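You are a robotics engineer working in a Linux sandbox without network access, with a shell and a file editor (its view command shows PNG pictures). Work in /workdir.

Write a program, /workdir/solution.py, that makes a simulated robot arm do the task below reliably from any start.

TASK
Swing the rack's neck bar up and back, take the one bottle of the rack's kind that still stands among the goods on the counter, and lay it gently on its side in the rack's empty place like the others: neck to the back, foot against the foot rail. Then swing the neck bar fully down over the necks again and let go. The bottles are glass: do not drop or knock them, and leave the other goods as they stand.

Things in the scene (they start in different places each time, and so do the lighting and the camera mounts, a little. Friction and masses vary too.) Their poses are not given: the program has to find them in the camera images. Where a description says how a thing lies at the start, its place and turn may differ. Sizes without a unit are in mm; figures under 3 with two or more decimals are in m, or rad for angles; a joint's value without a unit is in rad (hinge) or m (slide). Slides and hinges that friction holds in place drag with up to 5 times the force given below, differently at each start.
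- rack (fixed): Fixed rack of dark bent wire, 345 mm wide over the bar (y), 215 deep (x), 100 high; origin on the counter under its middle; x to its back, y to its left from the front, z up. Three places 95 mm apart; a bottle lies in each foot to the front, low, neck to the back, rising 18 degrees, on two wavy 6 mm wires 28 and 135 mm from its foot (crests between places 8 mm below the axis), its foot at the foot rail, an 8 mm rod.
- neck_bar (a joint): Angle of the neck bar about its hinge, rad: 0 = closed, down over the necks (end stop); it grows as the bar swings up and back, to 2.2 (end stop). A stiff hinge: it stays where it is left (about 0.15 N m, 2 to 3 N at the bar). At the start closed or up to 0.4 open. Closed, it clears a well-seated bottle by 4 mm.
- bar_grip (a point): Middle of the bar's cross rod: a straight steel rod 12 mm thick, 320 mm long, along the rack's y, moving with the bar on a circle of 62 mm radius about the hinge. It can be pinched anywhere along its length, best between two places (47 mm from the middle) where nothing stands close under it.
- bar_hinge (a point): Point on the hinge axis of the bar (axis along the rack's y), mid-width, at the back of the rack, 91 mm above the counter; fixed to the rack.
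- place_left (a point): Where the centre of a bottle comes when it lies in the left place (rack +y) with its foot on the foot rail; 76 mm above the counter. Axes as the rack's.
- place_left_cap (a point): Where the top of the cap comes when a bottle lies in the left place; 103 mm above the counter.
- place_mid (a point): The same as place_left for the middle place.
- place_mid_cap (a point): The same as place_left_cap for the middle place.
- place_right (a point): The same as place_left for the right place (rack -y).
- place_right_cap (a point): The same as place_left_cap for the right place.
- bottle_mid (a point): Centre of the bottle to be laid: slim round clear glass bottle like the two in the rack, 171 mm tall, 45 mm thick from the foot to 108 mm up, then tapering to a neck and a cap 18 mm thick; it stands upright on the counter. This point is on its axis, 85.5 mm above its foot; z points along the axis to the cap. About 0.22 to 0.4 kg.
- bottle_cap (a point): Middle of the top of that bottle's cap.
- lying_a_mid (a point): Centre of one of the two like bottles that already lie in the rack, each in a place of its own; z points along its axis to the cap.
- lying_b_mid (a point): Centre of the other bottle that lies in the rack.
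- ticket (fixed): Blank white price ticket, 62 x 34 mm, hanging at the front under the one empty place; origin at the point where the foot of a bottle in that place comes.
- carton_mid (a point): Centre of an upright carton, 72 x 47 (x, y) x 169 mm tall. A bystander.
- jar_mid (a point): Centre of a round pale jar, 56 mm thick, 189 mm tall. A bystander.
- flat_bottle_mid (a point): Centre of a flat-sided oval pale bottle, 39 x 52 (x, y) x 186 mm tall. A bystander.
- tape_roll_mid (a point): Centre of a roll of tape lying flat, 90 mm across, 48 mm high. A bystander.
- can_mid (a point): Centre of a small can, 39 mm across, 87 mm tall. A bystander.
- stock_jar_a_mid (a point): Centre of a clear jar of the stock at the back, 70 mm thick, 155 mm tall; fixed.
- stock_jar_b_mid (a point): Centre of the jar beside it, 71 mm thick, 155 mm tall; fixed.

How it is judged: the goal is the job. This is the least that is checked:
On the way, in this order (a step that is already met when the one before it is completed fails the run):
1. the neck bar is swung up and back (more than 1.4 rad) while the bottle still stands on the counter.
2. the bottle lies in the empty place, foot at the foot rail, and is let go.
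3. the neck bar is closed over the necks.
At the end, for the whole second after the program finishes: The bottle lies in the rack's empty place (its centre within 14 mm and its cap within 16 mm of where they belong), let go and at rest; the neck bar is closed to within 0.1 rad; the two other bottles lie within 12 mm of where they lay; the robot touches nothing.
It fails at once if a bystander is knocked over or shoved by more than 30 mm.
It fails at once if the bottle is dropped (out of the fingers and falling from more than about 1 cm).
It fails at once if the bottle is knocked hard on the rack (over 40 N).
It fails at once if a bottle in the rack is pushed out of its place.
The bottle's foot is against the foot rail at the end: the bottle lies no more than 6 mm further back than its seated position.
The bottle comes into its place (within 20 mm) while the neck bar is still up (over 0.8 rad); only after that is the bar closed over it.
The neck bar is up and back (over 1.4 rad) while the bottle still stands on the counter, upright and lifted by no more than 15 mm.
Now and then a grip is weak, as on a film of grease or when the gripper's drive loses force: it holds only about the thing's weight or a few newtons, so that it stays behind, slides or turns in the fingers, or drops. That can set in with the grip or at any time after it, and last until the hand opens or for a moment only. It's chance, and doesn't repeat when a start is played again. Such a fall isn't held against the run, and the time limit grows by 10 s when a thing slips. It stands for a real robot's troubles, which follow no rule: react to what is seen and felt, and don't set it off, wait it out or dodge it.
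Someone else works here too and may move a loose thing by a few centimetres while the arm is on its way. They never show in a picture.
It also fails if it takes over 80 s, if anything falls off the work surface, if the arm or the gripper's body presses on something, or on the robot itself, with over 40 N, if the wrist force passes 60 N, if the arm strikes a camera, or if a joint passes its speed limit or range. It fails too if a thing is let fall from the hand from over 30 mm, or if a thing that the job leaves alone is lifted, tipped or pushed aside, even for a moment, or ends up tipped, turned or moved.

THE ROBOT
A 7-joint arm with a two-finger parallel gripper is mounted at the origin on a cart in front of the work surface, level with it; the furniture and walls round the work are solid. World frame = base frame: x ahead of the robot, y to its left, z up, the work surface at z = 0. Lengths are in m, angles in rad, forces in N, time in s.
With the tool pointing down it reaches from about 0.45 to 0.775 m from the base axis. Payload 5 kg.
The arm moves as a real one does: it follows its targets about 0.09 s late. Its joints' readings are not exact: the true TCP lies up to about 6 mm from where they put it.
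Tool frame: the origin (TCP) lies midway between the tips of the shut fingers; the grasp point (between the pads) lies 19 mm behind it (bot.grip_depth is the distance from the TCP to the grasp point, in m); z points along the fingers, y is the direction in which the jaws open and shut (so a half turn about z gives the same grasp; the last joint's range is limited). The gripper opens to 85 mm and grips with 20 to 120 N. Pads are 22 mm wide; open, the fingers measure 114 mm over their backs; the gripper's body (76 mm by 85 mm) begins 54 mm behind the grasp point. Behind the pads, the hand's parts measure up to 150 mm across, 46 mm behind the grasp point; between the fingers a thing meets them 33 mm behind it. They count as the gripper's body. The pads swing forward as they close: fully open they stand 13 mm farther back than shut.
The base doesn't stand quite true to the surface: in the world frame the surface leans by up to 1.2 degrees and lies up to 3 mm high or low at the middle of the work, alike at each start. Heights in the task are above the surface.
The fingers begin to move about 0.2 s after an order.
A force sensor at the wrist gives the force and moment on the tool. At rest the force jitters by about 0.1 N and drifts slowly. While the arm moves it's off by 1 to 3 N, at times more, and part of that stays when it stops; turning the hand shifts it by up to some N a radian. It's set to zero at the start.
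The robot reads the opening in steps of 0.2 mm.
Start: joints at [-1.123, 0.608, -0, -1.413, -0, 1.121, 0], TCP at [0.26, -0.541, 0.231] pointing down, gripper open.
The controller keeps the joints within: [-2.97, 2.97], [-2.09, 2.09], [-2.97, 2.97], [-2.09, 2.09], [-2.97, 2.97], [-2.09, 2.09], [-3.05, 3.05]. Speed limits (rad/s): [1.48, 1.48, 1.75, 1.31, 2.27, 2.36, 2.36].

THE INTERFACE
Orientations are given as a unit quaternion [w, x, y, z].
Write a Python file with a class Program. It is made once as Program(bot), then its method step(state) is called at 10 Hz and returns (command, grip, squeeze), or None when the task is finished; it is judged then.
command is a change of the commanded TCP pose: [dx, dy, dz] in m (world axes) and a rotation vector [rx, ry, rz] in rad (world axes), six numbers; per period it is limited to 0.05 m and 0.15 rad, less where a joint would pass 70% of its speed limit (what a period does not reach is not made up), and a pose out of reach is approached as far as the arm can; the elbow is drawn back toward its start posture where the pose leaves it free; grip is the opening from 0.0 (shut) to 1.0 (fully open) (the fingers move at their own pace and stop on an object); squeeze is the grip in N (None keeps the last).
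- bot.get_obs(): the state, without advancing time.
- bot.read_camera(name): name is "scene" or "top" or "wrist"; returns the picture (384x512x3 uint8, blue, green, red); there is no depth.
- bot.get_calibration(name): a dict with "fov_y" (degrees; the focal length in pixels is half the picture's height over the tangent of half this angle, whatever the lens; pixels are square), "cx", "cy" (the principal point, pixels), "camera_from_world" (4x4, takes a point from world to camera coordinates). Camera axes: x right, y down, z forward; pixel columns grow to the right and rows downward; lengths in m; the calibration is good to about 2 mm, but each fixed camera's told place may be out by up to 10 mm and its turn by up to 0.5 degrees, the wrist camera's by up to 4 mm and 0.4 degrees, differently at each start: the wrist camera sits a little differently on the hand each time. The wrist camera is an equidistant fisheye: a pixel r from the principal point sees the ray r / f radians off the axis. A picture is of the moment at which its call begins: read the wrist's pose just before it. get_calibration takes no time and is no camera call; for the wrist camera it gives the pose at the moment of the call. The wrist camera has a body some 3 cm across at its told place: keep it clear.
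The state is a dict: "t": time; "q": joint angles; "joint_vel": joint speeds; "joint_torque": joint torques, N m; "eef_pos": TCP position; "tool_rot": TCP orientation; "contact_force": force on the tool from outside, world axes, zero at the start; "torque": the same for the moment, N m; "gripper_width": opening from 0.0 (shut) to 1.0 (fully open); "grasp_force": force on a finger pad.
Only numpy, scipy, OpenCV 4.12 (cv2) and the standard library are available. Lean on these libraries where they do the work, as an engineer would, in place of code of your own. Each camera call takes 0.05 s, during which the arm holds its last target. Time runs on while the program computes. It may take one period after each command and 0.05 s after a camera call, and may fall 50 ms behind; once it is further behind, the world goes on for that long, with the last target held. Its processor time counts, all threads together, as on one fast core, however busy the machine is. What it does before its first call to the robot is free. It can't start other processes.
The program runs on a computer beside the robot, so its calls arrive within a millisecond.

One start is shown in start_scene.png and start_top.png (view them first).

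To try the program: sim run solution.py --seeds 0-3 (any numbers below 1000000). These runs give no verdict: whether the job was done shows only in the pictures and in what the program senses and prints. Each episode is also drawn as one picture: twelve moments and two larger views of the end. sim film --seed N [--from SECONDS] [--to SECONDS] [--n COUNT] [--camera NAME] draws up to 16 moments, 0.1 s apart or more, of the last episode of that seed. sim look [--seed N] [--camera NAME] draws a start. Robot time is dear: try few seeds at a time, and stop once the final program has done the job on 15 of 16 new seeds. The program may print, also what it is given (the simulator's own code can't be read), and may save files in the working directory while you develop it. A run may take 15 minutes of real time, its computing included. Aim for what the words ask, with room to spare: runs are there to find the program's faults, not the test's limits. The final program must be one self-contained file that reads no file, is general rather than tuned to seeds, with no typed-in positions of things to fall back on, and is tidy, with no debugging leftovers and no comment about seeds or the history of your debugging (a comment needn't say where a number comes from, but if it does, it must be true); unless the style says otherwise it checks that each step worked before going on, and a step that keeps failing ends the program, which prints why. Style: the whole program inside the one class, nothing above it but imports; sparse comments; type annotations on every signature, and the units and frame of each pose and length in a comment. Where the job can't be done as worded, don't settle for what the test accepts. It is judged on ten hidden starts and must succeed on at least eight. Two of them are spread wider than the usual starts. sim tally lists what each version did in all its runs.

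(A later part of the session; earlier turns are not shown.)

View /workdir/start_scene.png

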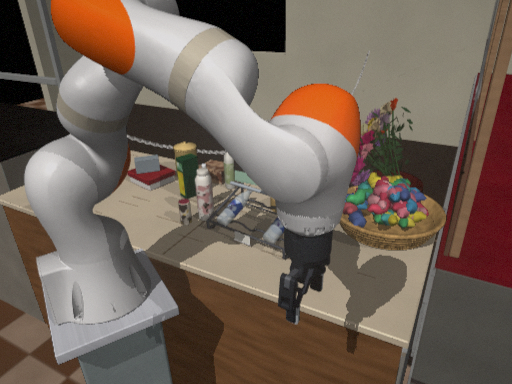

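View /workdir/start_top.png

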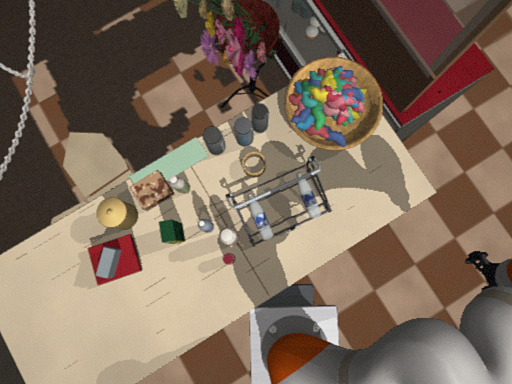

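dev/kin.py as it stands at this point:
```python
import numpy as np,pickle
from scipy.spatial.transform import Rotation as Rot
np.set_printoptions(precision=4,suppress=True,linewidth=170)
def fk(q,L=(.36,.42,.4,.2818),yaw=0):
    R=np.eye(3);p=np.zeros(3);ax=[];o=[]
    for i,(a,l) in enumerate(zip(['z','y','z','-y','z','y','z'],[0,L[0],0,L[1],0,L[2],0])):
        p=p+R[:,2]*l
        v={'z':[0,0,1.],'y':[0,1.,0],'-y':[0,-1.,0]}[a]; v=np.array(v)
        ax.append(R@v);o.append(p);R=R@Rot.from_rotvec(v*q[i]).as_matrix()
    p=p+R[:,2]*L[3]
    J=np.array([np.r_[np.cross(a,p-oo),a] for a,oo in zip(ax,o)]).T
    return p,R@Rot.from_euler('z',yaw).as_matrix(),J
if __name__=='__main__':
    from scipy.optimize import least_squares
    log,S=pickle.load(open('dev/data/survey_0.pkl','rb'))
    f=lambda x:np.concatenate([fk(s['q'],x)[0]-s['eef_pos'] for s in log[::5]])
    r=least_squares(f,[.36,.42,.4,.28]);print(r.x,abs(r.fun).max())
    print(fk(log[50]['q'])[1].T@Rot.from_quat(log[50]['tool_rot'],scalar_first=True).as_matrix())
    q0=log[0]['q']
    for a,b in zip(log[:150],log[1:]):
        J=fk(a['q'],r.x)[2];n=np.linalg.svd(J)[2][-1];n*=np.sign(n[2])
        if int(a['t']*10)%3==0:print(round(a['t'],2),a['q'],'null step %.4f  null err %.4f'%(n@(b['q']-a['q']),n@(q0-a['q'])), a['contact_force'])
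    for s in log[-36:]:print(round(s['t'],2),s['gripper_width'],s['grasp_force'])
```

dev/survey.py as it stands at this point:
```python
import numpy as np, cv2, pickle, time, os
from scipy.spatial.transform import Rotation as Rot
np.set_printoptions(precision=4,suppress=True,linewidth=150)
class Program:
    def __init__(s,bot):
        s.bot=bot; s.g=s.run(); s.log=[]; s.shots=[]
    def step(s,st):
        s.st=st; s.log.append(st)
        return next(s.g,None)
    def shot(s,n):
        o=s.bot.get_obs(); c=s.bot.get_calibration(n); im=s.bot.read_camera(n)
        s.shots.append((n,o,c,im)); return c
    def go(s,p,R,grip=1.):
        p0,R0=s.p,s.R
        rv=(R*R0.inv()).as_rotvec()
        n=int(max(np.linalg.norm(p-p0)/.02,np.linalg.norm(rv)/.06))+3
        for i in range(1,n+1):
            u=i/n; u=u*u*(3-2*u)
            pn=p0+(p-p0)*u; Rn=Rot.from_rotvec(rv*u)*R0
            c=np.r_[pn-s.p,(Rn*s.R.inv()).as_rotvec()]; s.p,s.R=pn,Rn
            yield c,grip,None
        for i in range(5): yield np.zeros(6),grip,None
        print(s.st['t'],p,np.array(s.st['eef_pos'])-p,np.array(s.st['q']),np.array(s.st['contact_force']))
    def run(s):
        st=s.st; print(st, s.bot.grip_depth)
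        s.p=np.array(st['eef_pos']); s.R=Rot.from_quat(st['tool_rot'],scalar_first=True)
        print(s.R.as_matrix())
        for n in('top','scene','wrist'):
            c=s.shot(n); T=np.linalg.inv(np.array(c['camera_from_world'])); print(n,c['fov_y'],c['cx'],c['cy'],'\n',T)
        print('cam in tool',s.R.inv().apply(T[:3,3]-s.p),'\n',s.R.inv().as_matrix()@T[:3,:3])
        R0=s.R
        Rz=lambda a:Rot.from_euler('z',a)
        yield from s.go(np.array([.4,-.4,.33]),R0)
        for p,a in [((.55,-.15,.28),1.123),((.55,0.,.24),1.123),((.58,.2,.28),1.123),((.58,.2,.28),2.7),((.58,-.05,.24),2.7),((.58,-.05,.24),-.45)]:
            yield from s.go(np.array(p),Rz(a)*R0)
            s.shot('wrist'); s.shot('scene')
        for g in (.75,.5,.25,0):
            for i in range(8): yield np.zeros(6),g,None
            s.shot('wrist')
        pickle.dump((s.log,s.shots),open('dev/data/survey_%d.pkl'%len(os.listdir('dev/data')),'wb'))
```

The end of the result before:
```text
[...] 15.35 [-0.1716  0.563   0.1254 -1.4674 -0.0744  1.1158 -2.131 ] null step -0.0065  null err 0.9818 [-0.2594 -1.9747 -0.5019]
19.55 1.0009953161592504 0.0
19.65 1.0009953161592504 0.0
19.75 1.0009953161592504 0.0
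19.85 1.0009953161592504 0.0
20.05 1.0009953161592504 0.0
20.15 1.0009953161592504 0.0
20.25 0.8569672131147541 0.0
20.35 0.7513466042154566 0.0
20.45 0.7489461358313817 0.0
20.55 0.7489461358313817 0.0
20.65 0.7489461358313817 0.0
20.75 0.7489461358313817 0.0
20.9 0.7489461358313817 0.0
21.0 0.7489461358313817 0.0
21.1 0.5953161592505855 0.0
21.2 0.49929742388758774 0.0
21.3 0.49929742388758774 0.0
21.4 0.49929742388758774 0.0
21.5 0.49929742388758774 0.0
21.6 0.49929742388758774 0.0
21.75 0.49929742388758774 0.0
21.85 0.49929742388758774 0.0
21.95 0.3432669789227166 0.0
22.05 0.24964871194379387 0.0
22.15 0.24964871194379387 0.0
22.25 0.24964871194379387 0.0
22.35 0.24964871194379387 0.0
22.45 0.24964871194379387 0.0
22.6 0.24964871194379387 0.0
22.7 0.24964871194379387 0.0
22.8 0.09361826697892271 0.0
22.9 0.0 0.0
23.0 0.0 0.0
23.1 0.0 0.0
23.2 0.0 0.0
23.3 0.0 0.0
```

```bash
cd /workdir; cat > dev/dump.py <<'E'
import numpy as np, pickle, os
class Program:
    def __init__(s,bot): s.bot=bot
    def step(s,st):
        out=[]
        for n in('top','scene','wrist'):
            out.append((n,s.bot.get_obs(),s.bot.get_calibration(n),s.bot.read_camera(n)))
        h='%.5f'%out[0][2]['cx']
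        pickle.dump(out,open('dev/data/start_%s.pkl'%h,'wb')); print(h)
E
time sim run dev/dump.py --seeds 0-23 > /tmp/o.txt; grep -E "^seed [0-9]+:|^    [0-9]" /tmp/o.txt | paste - - | tee dev/data/index.txt; sim tally
```

```text
seed 0: ran (1.45 s)	    256.94057
seed 1: ran (1.45 s)	    256.94057
seed 2: ran (1.45 s)	    256.94057
seed 3: ran (1.45 s)	    256.94057
seed 4: ran (1.45 s)	    256.94057
seed 5: ran (1.45 s)	    256.94057
seed 6: ran (1.45 s)	    256.94057
seed 7: ran (1.45 s)	    256.94057
seed 8: ran (1.45 s)	    256.94057
seed 9: ran (1.45 s)	    256.94057
seed 10: ran (1.45 s)	    256.94057
seed 11: ran (1.45 s)	    256.94057
seed 12: ran (1.45 s)	    256.94057
seed 13: ran (1.45 s)	    256.94057
seed 14: ran (1.45 s)	    256.94057
seed 15: ran (1.45 s)	    256.94057
seed 16: ran (1.45 s)	    256.94057
seed 17: ran (1.45 s)	    256.94057
seed 18: ran (1.45 s)	    256.94057
seed 19: ran (1.45 s)	    256.94057
seed 20: ran (1.45 s)	    256.94057
seed 21: ran (1.45 s)	    256.94057
seed 22: ran (1.45 s)	    256.94057
seed 23: ran (1.45 s)	    256.94057
version 1, dev/survey.py: 1 runs, on seeds 0; peak wrist force 3 N, highest fall 0 mm, largest shift of a thing to be left alone 0 mm
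version 2, dev/dump.py: 24 runs, on seeds 0-23; peak wrist force 0 N, highest fall 0 mm, largest shift of a thing to be left alone 0 mm
The program as it stands hasn't run.

real	0m39.185s
user	0m0.034s
sys	0m0.000s
```

```bash
cd /workdir; rm dev/data/start_*; sed -i "s/out\[0\]\[2\]\['cx'\]/out[0][2]['camera_from_world'][0][3]/" dev/dump.py
sim run dev/dump.py --seeds 0-23 > /tmp/o.txt; grep -E "^seed [0-9]+:|^    -?[0-9]" /tmp/o.txt | paste - - | awk '{gsub(":","",$2); system("mv dev/data/start_"$NF".pkl dev/data/s"$2".pkl")}'
python3 - <<'E'
import re
s=open('/workdir/dev/survey.py').read()
a=s.index("        st=s.st; print(st"); 
s=s[:a]+'''        st=s.st
        s.p=np.array(st['eef_pos']); s.R=Rot.from_quat(st['tool_rot'],scalar_first=True)
        for n in('top','wrist'): c=s.shot(n)
        h='%.5f'%s.shots[0][2]['camera_from_world'][0][3]; print('ID',h)
        T=np.linalg.inv(np.array(c['camera_from_world']))
        print('cam in tool',s.R.inv().apply(T[:3,3]-s.p),Rot.from_matrix(s.R.inv().as_matrix()@T[:3,:3]).as_rotvec())
        R0=s.R
        Rz=lambda a:Rot.from_euler('z',a)
        for p,a in [((.58,-.1,.29),1.123),((.6,-.08,.26),2.5),((.62,.12,.29),2.2),((.52,.28,.29),1.7),((.66,.3,.29),1.6)]:
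            yield from s.go(np.array(p),Rz(a)*R0)
            s.shot('wrist')
        if float(h)*1e5%3<1:
            yield from s.go(np.array([.62,.25,.3]),Rz(1.2)*Rot.from_euler('y',-.95)*Rz(1.123)*R0)
            s.shot('wrist'); s.shot('scene')
            for i in range(15): yield np.zeros(6),1.,None
        pickle.dump((s.log,s.shots),open('dev/data/v_%s.pkl'%h,'wb'))
'''
s=s.replace("/.02,","/.03,").replace("/.06))","/.085))").replace("range(5)","range(3)")
open('/workdir/dev/survey.py','w').write(s)
E
sim run dev/survey.py --seeds 1-8 | tee /tmp/o.txt;  grep -E "^seed [0-9]+:|^    ID" /tmp/o.txt | paste - - | awk '{gsub(":","",$2); system("mv dev/data/v_"$NF".pkl dev/data/v"$2".pkl")}'; ls dev/data
```

```text
seed 1: ran (9.65 s)
  peaks (forces smoothed over 0.04 s; joint_speed as a share of its limit): {'wrist_N': 2.58, 'joint_speed': 0.7}
  printed:
    ID 0.11219
    cam in tool [ 0.0794 -0.0192 -0.1432] [-0.2486 -0.2468  1.5564]
    2.5 [ 0.58 -0.1   0.29] [-0.  0. -0.] [-0.3374  0.5384  0.2511 -1.3833 -0.1353  1.2367 -0.076 ] [ 0.1617  0.8914 -0.0888]
    4.75 [ 0.6  -0.08  0.26] [-0. -0. -0.] [-0.3227  0.6076  0.2968 -1.3617 -0.1802  1.1987 -1.3876] [-0.2397  1.326  -0.0151]
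    6.0 [0.62 0.12 0.29] [ 0.  0. -0.] [ 0.0921  0.6336  0.167  -1.2214 -0.1025  1.2946 -0.8219] [-0.6931  0.806   0.003 ]
    7.25 [0.52 0.28 0.29] [-0.  0.  0.] [ 0.4543  0.5329  0.0597 -1.376  -0.0321  1.2336 -0.0607] [-0.1224  0.6842 -0.0512]
    8.3 [0.66 0.3  0.29] [-0.0187 -0.0023  0.0003] [ 0.4243  0.8324  0.0235 -0.8714 -0.0173  1.438  -0.0481] [0.137  1.094  0.2556]
seed 2: ran (13.15 s)
  peaks (forces smoothed over 0.04 s; joint_speed as a share of its limit): {'wrist_N': 2.58, 'joint_speed': 0.7}
  printed:
    ID 0.12018
    cam in tool [ 0.0794 -0.0192 -0.1432] [-0.2486 -0.2468  1.5564]
    2.5 [ 0.58 -0.1   0.29] [-0.  0. -0.] [-0.3374  0.5384  0.2511 -1.3833 -0.1353  1.2367 -0.076 ] [-0.3135  0.1138  0.0341]
    4.75 [ 0.6  -0.08  0.26] [-0.  0. -0.] [-0.3227  0.6076  0.2968 -1.3617 -0.1802  1.1987 -1.3876] [-0.3998  0.3812  0.3122]
    6.0 [0.62 0.12 0.29] [ 0.  0. -0.] [ 0.0921  0.6336  0.167  -1.2214 -0.1025  1.2946 -0.8219] [-0.2403  0.1295  0.0684]
    7.25 [0.52 0.28 0.29] [-0.  0.  0.] [ 0.4543  0.5329  0.0597 -1.376  -0.0321  1.2336 -0.0607] [-0.536  -0.0007 -0.357 ]
    8.3 [0.66 0.3  0.29] [-0.0187 -0.0023  0.0003] [ 0.4243  0.8324  0.0235 -0.8714 -0.0173  1.438  -0.0481] [-0.3715  0.2705  0.1891]
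    10.25 [0.62 0.25 0.3 ] [-0.0169  0.0004 -0.0008] [-0.4868  0.6133  0.75   -1.7353  0.7295  0.6004 -1.6531] [-0.1138 -0.1426 -0.286 ]
seed 3: ran (9.65 s)
  peaks (forces smoothed over 0.04 s; joint_speed as a share of its limit): {'wrist_N': 2.59, 'joint_speed': 0.7}; upsets: ['bottle was moved 25 mm at 6.8 s']
  printed:
    ID 0.10556
    cam in tool [ 0.0794 -0.0192 -0.1432] [-0.2486 -0.2468  1.5564]
    2.5 [ 0.58 -0.1   0.29] [-0.  0. -0.] [-0.3374  0.5384  0.2511 -1.3833 -0.1353  1.2367 -0.076 ] [-0.4265 -0.5828 -0.5149]
    4.75 [ 0.6  -0.08  0.26] [-0.  0. -0.] [-0.3227  0.6076  0.2968 -1.3617 -0.1802  1.1987 -1.3876] [-0.4297 -0.5333  0.0336]
    6.0 [0.62 0.12 0.29] [ 0.  0. -0.] [ 0.0921  0.6336  0.167  -1.2214 -0.1025  1.2946 -0.8219] [-0.5755 -0.4242 -0.6198]
    7.25 [0.52 0.28 0.29] [-0.  0.  0.] [ 0.4543  0.5329  0.0597 -1.376  -0.0321  1.2336 -0.0607] [ 0.0554 -0.6569 -0.5199]
    8.3 [0.66 0.3  0.29] [-0.0187 -0.0023  0.0003] [ 0.4243  0.8324  0.0235 -0.8714 -0.0173  1.438  -0.0481] [-0.518  -0.3179 -0.4643]
seed 4: ran (9.65 s)
  peaks (forces smoothed over 0.04 s; joint_speed as a share of its limit): {'wrist_N': 2.59, 'joint_speed': 0.7}
  printed:
    ID 0.11293
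    cam in tool [ 0.0794 -0.0192 -0.1432] [-0.2486 -0.2468  1.5564]
    2.5 [ 0.58 -0.1   0.29] [-0.  0. -0.] [-0.3374  0.5384  0.2511 -1.3833 -0.1353  1.2367 -0.076 ] [0.5857 0.0512 0.11  ]
    4.75 [ 0.6  -0.08  0.26] [-0. -0. -0.] [-0.3227  0.6076  0.2968 -1.3617 -0.1802  1.1987 -1.3876] [ 1.1045  0.6278 -0.0094]
    6.0 [0.62 0.12 0.29] [ 0.  0. -0.] [ 0.0921  0.6336  0.167  -1.2214 -0.1025  1.2946 -0.8219] [ 1.209   0.1657 -0.1514]
    7.25 [0.52 0.28 0.29] [-0.  0.  0.] [ 0.4543  0.5329  0.0597 -1.376  -0.0321  1.2336 -0.0607] [1.1538 0.0502 0.1281]
    8.3 [0.66 0.3  0.29] [-0.0187 -0.0023  0.0003] [ 0.4243  0.8324  0.0235 -0.8714 -0.0173  1.438  -0.0481] [ 1.0072  0.4444 -0.0794]
seed 5: ran (13.15 s)
  peaks (forces smoothed over 0.04 s; joint_speed as a share of its limit): {'wrist_N': 2.59, 'joint_speed': 0.7}
  printed:
    ID 0.11076
    cam in tool [ 0.0794 -0.0192 -0.1432] [-0.2486 -0.2468  1.5564]
    2.5 [ 0.58 -0.1   0.29] [-0.  0. -0.] [-0.3374  0.5384  0.2511 -1.3833 -0.1353  1.2367 -0.076 ] [ 0.1199 -0.4649  0.3192]
    4.75 [ 0.6  -0.08  0.26] [-0. -0. -0.] [-0.3227  0.6076  0.2968 -1.3617 -0.1802  1.1987 -1.3876] [ 0.2571 -1.0892  0.2936]
    6.0 [0.62 0.12 0.29] [ 0.  0. -0.] [ 0.0921  0.6336  0.167  -1.2214 -0.1025  1.2946 -0.8219] [-0.0525 -1.1012  0.1702]
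    7.25 [0.52 0.28 0.29] [-0.  0.  0.] [ 0.4543  0.5329  0.0597 -1.376  -0.0321  1.2336 -0.0607] [-0.0021 -1.193   0.2873]
    8.3 [0.66 0.3  0.29] [-0.0187 -0.0023  0.0003] [ 0.4243  0.8324  0.0235 -0.8714 -0.0173  1.438  -0.0481] [-0.2348 -0.5026  0.2982]
    10.25 [0.62 0.25 0.3 ] [-0.0169  0.0004 -0.0008] [-0.4868  0.6133  0.75   -1.7353  0.7295  0.6004 -1.6531] [ 0.3236 -1.2057 -0.7308]
seed 6: ran (9.65 s)
  peaks (forces smoothed over 0.04 s; joint_speed as a share of its limit): {'wrist_N': 2.59, 'joint_speed': 0.7}
  printed:
    ID 0.07808
    cam in tool [ 0.0794 -0.0192 -0.1432] [-0.2486 -0.2468  1.5564]
    2.5 [ 0.58 -0.1   0.29] [ 0.  0. -0.] [-0.3374  0.5384  0.2511 -1.3833 -0.1353  1.2367 -0.076 ] [-0.78   -0.0013 -0.0774]
    4.75 [ 0.6  -0.08  0.26] [-0.  0. -0.] [-0.3227  0.6076  0.2968 -1.3616 -0.1802  1.1987 -1.3876] [-1.0819 -1.2987  0.1472]
    6.0 [0.62 0.12 0.29] [ 0.  0. -0.] [ 0.0921  0.6336  0.167  -1.2214 -0.1025  1.2946 -0.8219] [-0.7967 -0.7573 -0.1406]
    7.25 [0.52 0.28 0.29] [-0.  0. -0.] [ 0.4543  0.5329  0.0597 -1.376  -0.0321  1.2336 -0.0607] [-1.1154 -0.4667  0.0083]
    8.3 [0.66 0.3  0.29] [-0.0187 -0.0023  0.0003] [ 0.4243  0.8324  0.0235 -0.8714 -0.0173  1.438  -0.0481] [-1.14   -0.4195 -0.055 ]
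seed 7: ran (9.65 s)
  peaks (forces smoothed over 0.04 s; joint_speed as a share of its limit): {'wrist_N': 2.59, 'joint_speed': 0.7}
  printed:
    ID 0.08380
    cam in tool [ 0.0794 -0.0192 -0.1432] [-0.2486 -0.2468  1.5564]
    2.5 [ 0.58 -0.1   0.29] [-0.  0. -0.] [-0.3374  0.5384  0.2511 -1.3833 -0.1353  1.2367 -0.076 ] [ 0.0219  0.1749 -0.1393]
    4.75 [ 0.6  -0.08  0.26] [-0.  0. -0.] [-0.3227  0.6076  0.2968 -1.3617 -0.1802  1.1987 -1.3876] [-0.4493  0.0347  0.2997]
    6.0 [0.62 0.12 0.29] [ 0.  0. -0.] [ 0.0921  0.6336  0.167  -1.2214 -0.1025  1.2946 -0.8219] [-0.4154 -0.0259 -0.2484]
    7.25 [0.52 0.28 0.29] [-0.  0.  0.] [ 0.4543  0.5329  0.0597 -1.376  -0.0321  1.2336 -0.0607] [-0.3619 -0.1251  0.0973]
    8.3 [0.66 0.3  0.29] [-0.0187 -0.0023  0.0003] [ 0.4243  0.8324  0.0235 -0.8714 -0.0173  1.438  -0.0481] [-0.8865 -0.2201 -0.413 ]
seed 8: ran (13.15 s)
  peaks (forces smoothed over 0.04 s; joint_speed as a share of its limit): {'wrist_N': 2.58, 'joint_speed': 0.7}
  printed:
    ID 0.10410
    cam in tool [ 0.0794 -0.0192 -0.1432] [-0.2486 -0.2468  1.5564]
    2.5 [ 0.58 -0.1   0.29] [-0.  0. -0.] [-0.3374  0.5384  0.2511 -1.3833 -0.1353  1.2367 -0.076 ] [ 0.7562  0.4591 -0.1622]
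    4.75 [ 0.6  -0.08  0.26] [-0.  0. -0.] [-0.3227  0.6076  0.2968 -1.3617 -0.1802  1.1987 -1.3876] [1.0336 0.9423 0.1317]
    6.0 [0.62 0.12 0.29] [ 0.  0. -0.] [ 0.0921  0.6336  0.167  -1.2214 -0.1025  1.2946 -0.8219] [1.161  0.4924 0.0793]
    7.25 [0.52 0.28 0.29] [-0.  0.  0.] [ 0.4543  0.5329  0.0597 -1.376  -0.0321  1.2336 -0.0607] [ 1.1409  0.4151 -0.1453]
    8.3 [0.66 0.3  0.29] [-0.0187 -0.0023  0.0003] [ 0.4243  0.8324  0.0235 -0.8714 -0.0173  1.438  -0.0481] [ 1.2731  0.48   -0.4124]
    10.25 [0.62 0.25 0.3 ] [-0.0169  0.0005 -0.0008] [-0.4868  0.6133  0.75   -1.7353  0.7295  0.6004 -1.6531] [0.7337 0.6496 0.2206]
seed 1 drawn, picture: /workdir/pics/film_57_1.png
seed 2 drawn, picture: /workdir/pics/film_57_2.png
seed 3 drawn, picture: /workdir/pics/film_57_3.png
seed 4 drawn, picture: /workdir/pics/film_57_4.png
seed 5 drawn, picture: /workdir/pics/film_57_5.png
seed 6 drawn, picture: /workdir/pics/film_57_6.png
seed 7 drawn, picture: /workdir/pics/film_57_7.png
seed 8 drawn, picture: /workdir/pics/film_57_8.png
8 run
index.txt
s0.pkl
s1.pkl
s10.pkl
s11.pkl
s12.pkl
s13.pkl
s14.pkl
s15.pkl
s16.pkl
s17.pkl
s18.pkl
s19.pkl
s2.pkl
s20.pkl
s21.pkl
s22.pkl
s23.pkl
s3.pkl
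s4.pkl
s5.pkl
s6.pkl
s7.pkl
s8.pkl
s9.pkl
survey_0.pkl
v1.pkl
v2.pkl
v3.pkl
v4.pkl
v5.pkl
v6.pkl
v7.pkl
v8.pkl
```

```bash
cd /workdir; cat > dev/ns.py <<'E'
from kin import *
import cv2
log,S=pickle.load(open('data/v2.pkl','rb'))
L=(.36,.42,.4,.2994);q0=log[0]['q']
A=[];B=[]
for a,b in zip(log[:-1],log[1:]):
    if b['t']-a['t']>.11: continue
    qm=(a['q']+b['q'])/2
    J=fk(qm,L)[2];n=np.linalg.svd(J)[2][-1];n*=np.sign(n[2])
    A.append(n*(q0-qm));B.append(n@(b['q']-a['q']))
    if a['t']>8.4:print(round(a['t'],2),a['q'],B[-1].round(4),(-n[2]*qm[2]).round(4))
A=np.array(A);B=np.array(B);x=np.linalg.lstsq(A,B)[0];print(x,(A@x-B).std())
W=[]
for k in range(1,9):
    log,S=pickle.load(open(f'data/v{k}.pkl','rb'))
    W.append(np.hstack([cv2.resize(s[3],None,fx=.75,fy=.75,interpolation=cv2.INTER_AREA) for s in S[2:7]]))
cv2.imwrite('/tmp/a.png',np.vstack(W[:4]));cv2.imwrite('/tmp/b.png',np.vstack(W[4:]))
E
cd dev; python3 ns.py
```

View /tmp/a.png

View /tmp/b.png

```text
8.45 [ 0.4235  0.8288  0.0236 -0.878  -0.0159  1.4317 -0.0516] -0.0013 -0.0188
8.55 [ 0.4178  0.8125  0.0277 -0.9069 -0.0118  1.4039 -0.0663] -0.0013 -0.0238
8.65 [ 0.4043  0.7798  0.0376 -0.9648 -0.0031  1.3477 -0.0976] -0.0009 -0.0333
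8.75 [ 0.3815  0.7352  0.0544 -1.0442  0.0116  1.2684 -0.1466] -0.0001 -0.0476
8.85 [ 0.3484  0.6857  0.0786 -1.1343  0.0338  1.1754 -0.2125] 0.0001 -0.0666
8.95 [ 0.3045  0.6375  0.1102 -1.2258  0.0657  1.0777 -0.2953] 0.0002 -0.091
9.05 [ 0.2467  0.5924  0.1519 -1.3174  0.1114  0.9774 -0.4001] -0.001 -0.1222
9.15 [ 0.1717  0.5532  0.2069 -1.4075  0.1755  0.8778 -0.5333] -0.0021 -0.1604
9.25 [ 0.0814  0.5247  0.2749 -1.4892  0.2562  0.789  -0.6897] -0.0011 -0.2037
9.35 [-0.0165  0.511   0.3524 -1.5554  0.3432  0.7204 -0.8535] -0.0016 -0.2491
9.45 [-0.117   0.5107  0.435  -1.6082  0.4304  0.6705 -1.0183] -0.0023 -0.2942
9.55 [-0.2189  0.5226  0.5214 -1.6513  0.5147  0.6349 -1.1832] -0.0048 -0.3363
9.65 [-0.3156  0.544   0.6049 -1.6857  0.5906  0.612  -1.3403] -0.0076 -0.3706
9.75 [-0.3943  0.5702  0.6732 -1.7098  0.6501  0.6007 -1.4722] -0.0073 -0.3947
9.85 [-0.4498  0.5942  0.7215 -1.7248  0.6899  0.597  -1.5681] -0.0065 -0.409
9.95 [-0.4804  0.6097  0.7476 -1.7324  0.7124  0.5971 -1.6242] -0.006 -0.4154
10.05 [-0.4896  0.6149  0.7548 -1.735   0.722   0.5981 -1.6456] -0.0059 -0.4169
10.15 [-0.4888  0.6144  0.753  -1.7352  0.7262  0.5993 -1.6505] -0.0058 -0.4167
10.45 [-0.4846  0.6121  0.7465 -1.7353  0.733   0.6017 -1.6556] -0.0051 -0.4158
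10.55 [-0.4827  0.6111  0.7437 -1.7353  0.7359  0.6027 -1.6576] -0.0055 -0.4153
10.65 [-0.4807  0.6101  0.7406 -1.7353  0.739   0.6038 -1.6598] -0.0055 -0.4148
10.75 [-0.4786  0.609   0.7376 -1.7353  0.7421  0.6049 -1.6619] -0.0054 -0.4142
10.85 [-0.4766  0.608   0.7345 -1.7353  0.7451  0.606  -1.664 ] -0.0054 -0.4137
10.95 [-0.4746  0.6069  0.7315 -1.7353  0.7481  0.6071 -1.6661] -0.0053 -0.4131
11.05 [-0.4726  0.6059  0.7285 -1.7353  0.7511  0.6082 -1.6681] -0.0052 -0.4126
11.15 [-0.4707  0.6049  0.7255 -1.7353  0.754   0.6093 -1.6701] -0.0052 -0.412
11.25 [-0.4687  0.604   0.7226 -1.7353  0.7569  0.6104 -1.6721] -0.0051 -0.4114
11.35 [-0.4668  0.603   0.7197 -1.7353  0.7597  0.6114 -1.6741] -0.0051 -0.4108
11.45 [-0.4648  0.602   0.7168 -1.7353  0.7625  0.6125 -1.676 ] -0.005 -0.4102
11.55 [-0.4629  0.6011  0.7139 -1.7353  0.7652  0.6135 -1.6779] -0.0049 -0.4096
11.65 [-0.461   0.6002  0.7111 -1.7353  0.7679  0.6145 -1.6797] -0.0049 -0.4089
11.75 [-0.4591  0.5992  0.7083 -1.7353  0.7706  0.6156 -1.6816] -0.0048 -0.4083
[ 0.0006 -0.1101  0.0384 -0.      0.0822  0.2256 -0.0005] 0.0005643995478845663
```

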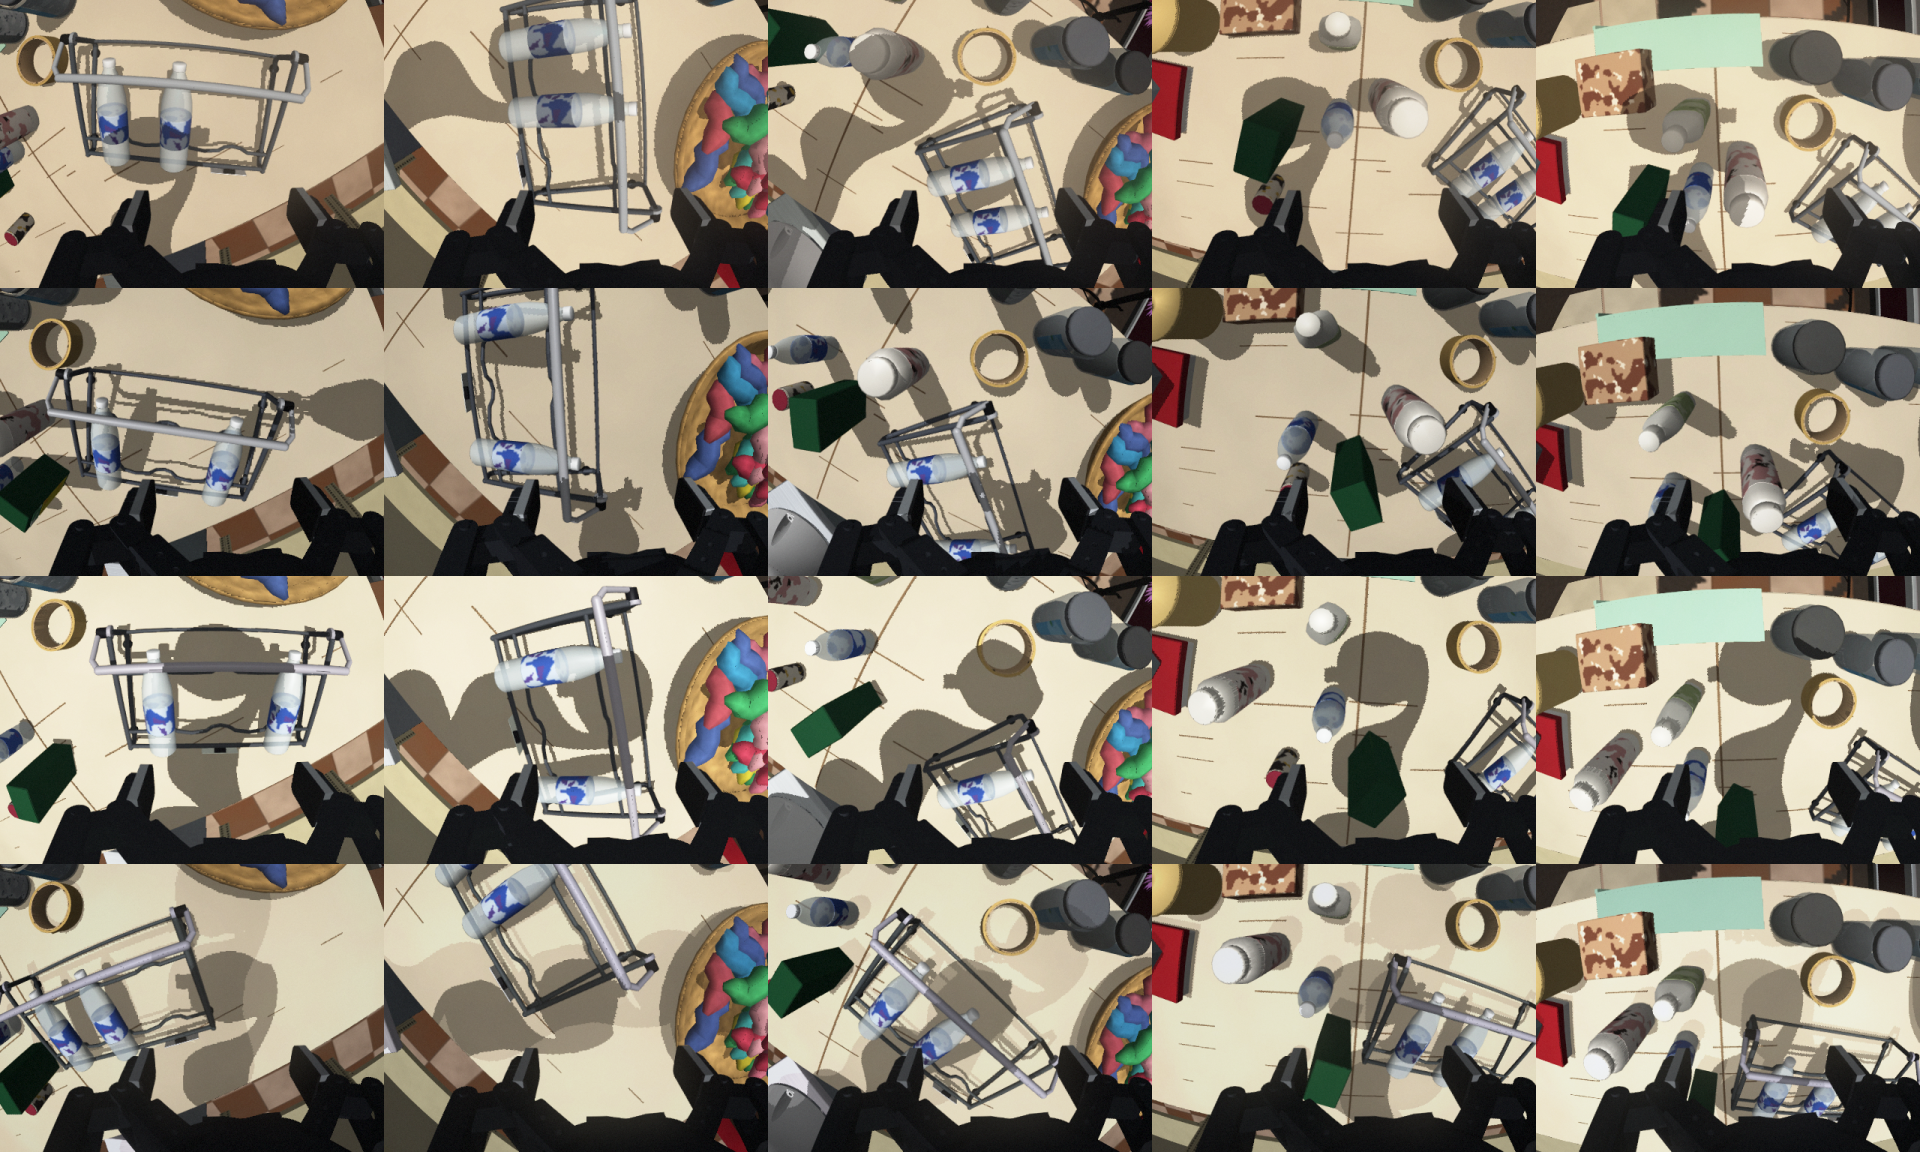

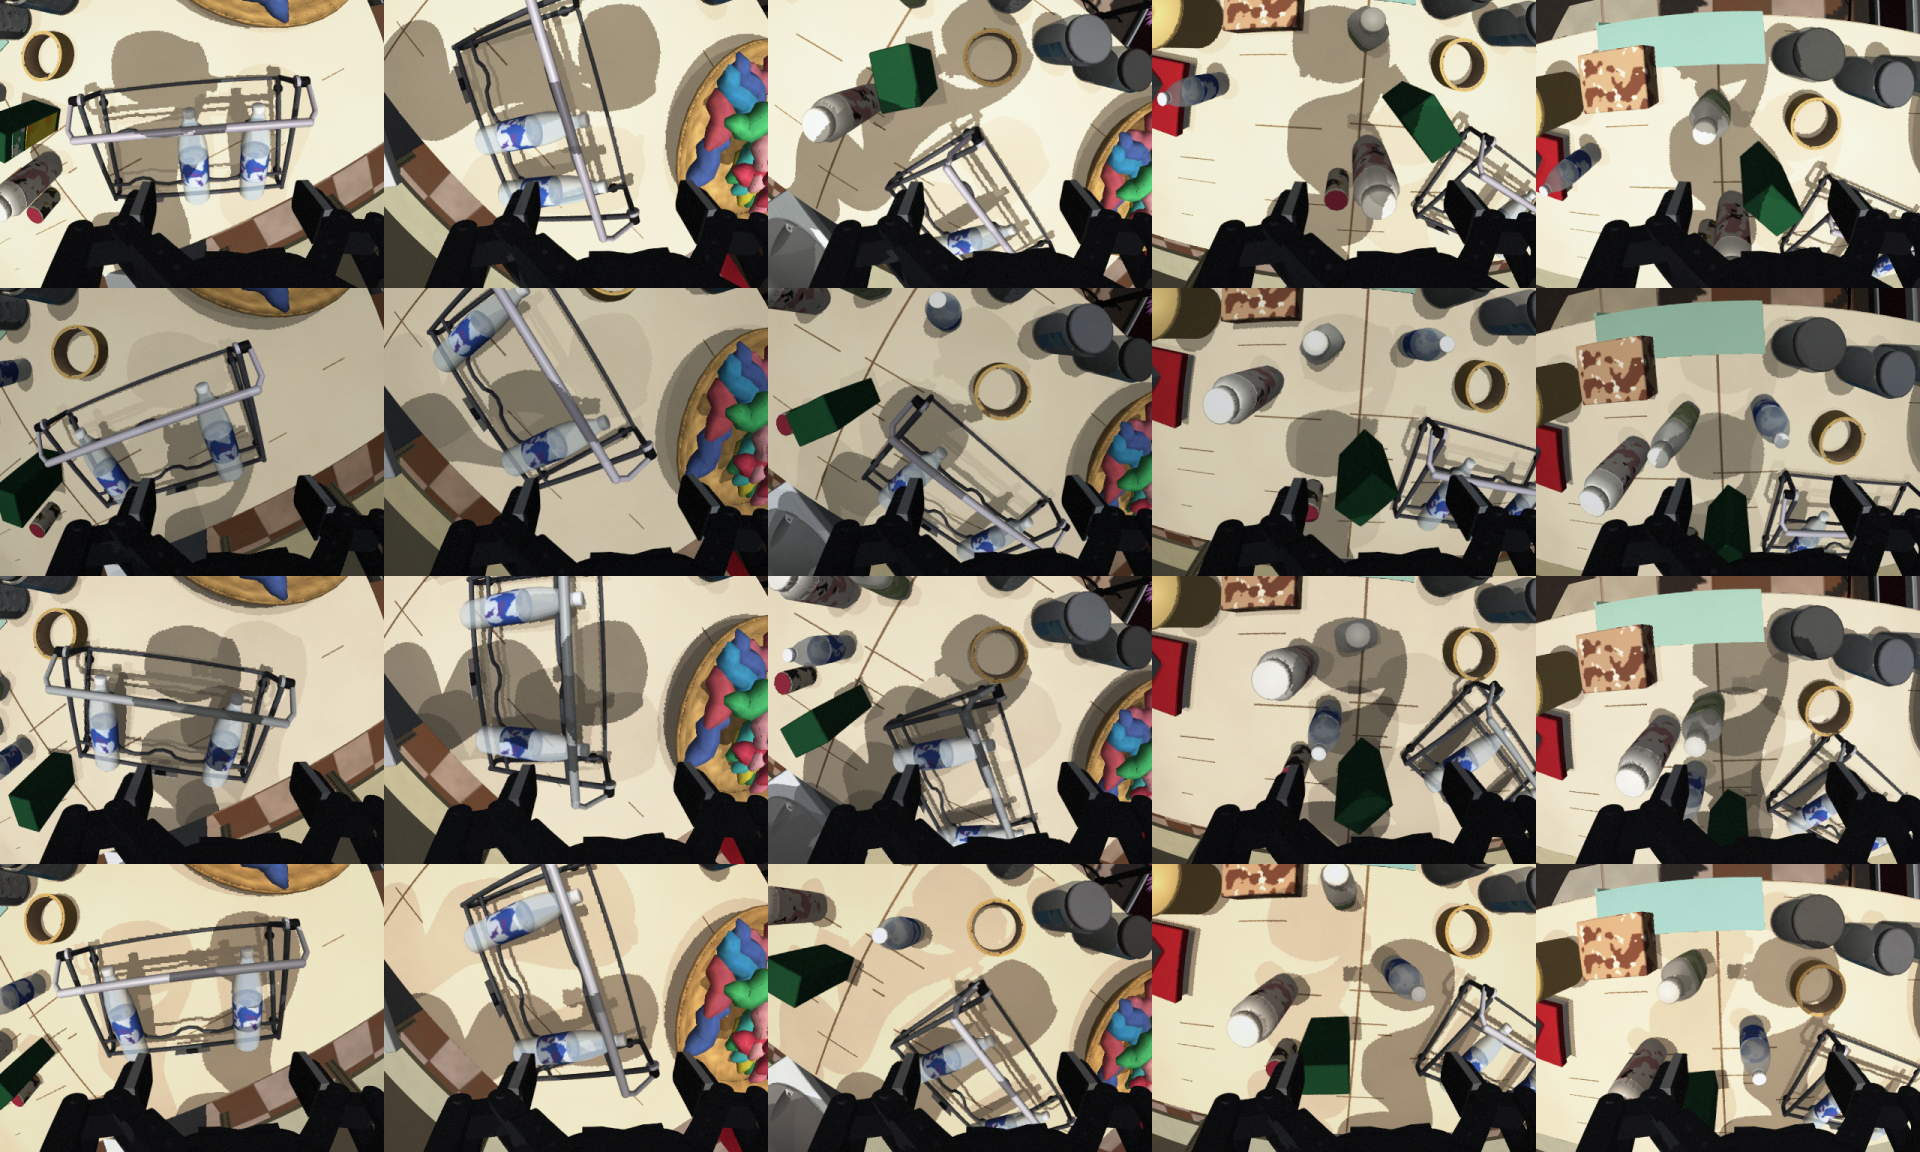

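```bash
cd /workdir/dev; cat > t.py <<'E'
from kin import *
import cv2
log,S=pickle.load(open('data/v2.pkl','rb'))
L=(.36,.42,.4,.2994);q0=log[0]['q']
A=[];B=[]
for a,b in zip(log[:-1],log[1:]):
    if b['t']-a['t']>.11: continue
    qm=(a['q']+b['q'])/2
    J=fk(qm,L)[2];n=np.linalg.svd(J)[2][-1];n*=np.sign(n[2])
    A.append(n*(q0-qm));B.append(n@(b['q']-a['q']))
A=np.array(A);B=np.array(B)
for w in ([0,1,1,1,1,1,0],[0,0,1,0,1,1,0],[0,0,1,0,1,0,0],[0,0,1,0,0,0,0],[1,1,1,1,1,1,0]):
    a=A@w;k=a@B/(a@a);print(w,k,(a*k-B).std(),(a*k-B)[-5:])
log,S=pickle.load(open('data/survey_0.pkl','rb'))
W=[s[3] for s in S if s[0]=='wrist'];C=[s[3] for s in S if s[0]=='scene']
z=lambda a,k:cv2.resize(a,None,fx=k,fy=k,interpolation=cv2.INTER_CUBIC)
cv2.imwrite('/tmp/a.png',np.vstack([z(W[1][60:340,0:400],3),z(W[2][60:340,112:512],3)]))
cv2.imwrite('/tmp/b.png',z(C[3][180:285,220:325],9))
E
python3 t.py
```

View /tmp/a.png

View /tmp/b.png

```text
[0, 1, 1, 1, 1, 1, 0] 0.052640822104320466 0.0008091327128253341 [0. 0. 0. 0. 0.]
[0, 0, 1, 0, 1, 1, 0] 0.05205843051818622 0.0008293008335932073 [ 0.  0.  0. -0. -0.]
[0, 0, 1, 0, 1, 0, 0] 0.05295221248964661 0.002351364561060952 [0.0055 0.0055 0.0055 0.0055 0.0055]
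[0, 0, 1, 0, 0, 0, 0] 0.031767405433704106 0.005852317413427439 [-0.008  -0.008  -0.0081 -0.0081 -0.0081]
[1, 1, 1, 1, 1, 1, 0] -0.011629499659566495 0.007124107833980603 [0.0033 0.0032 0.0031 0.003  0.0029]
```

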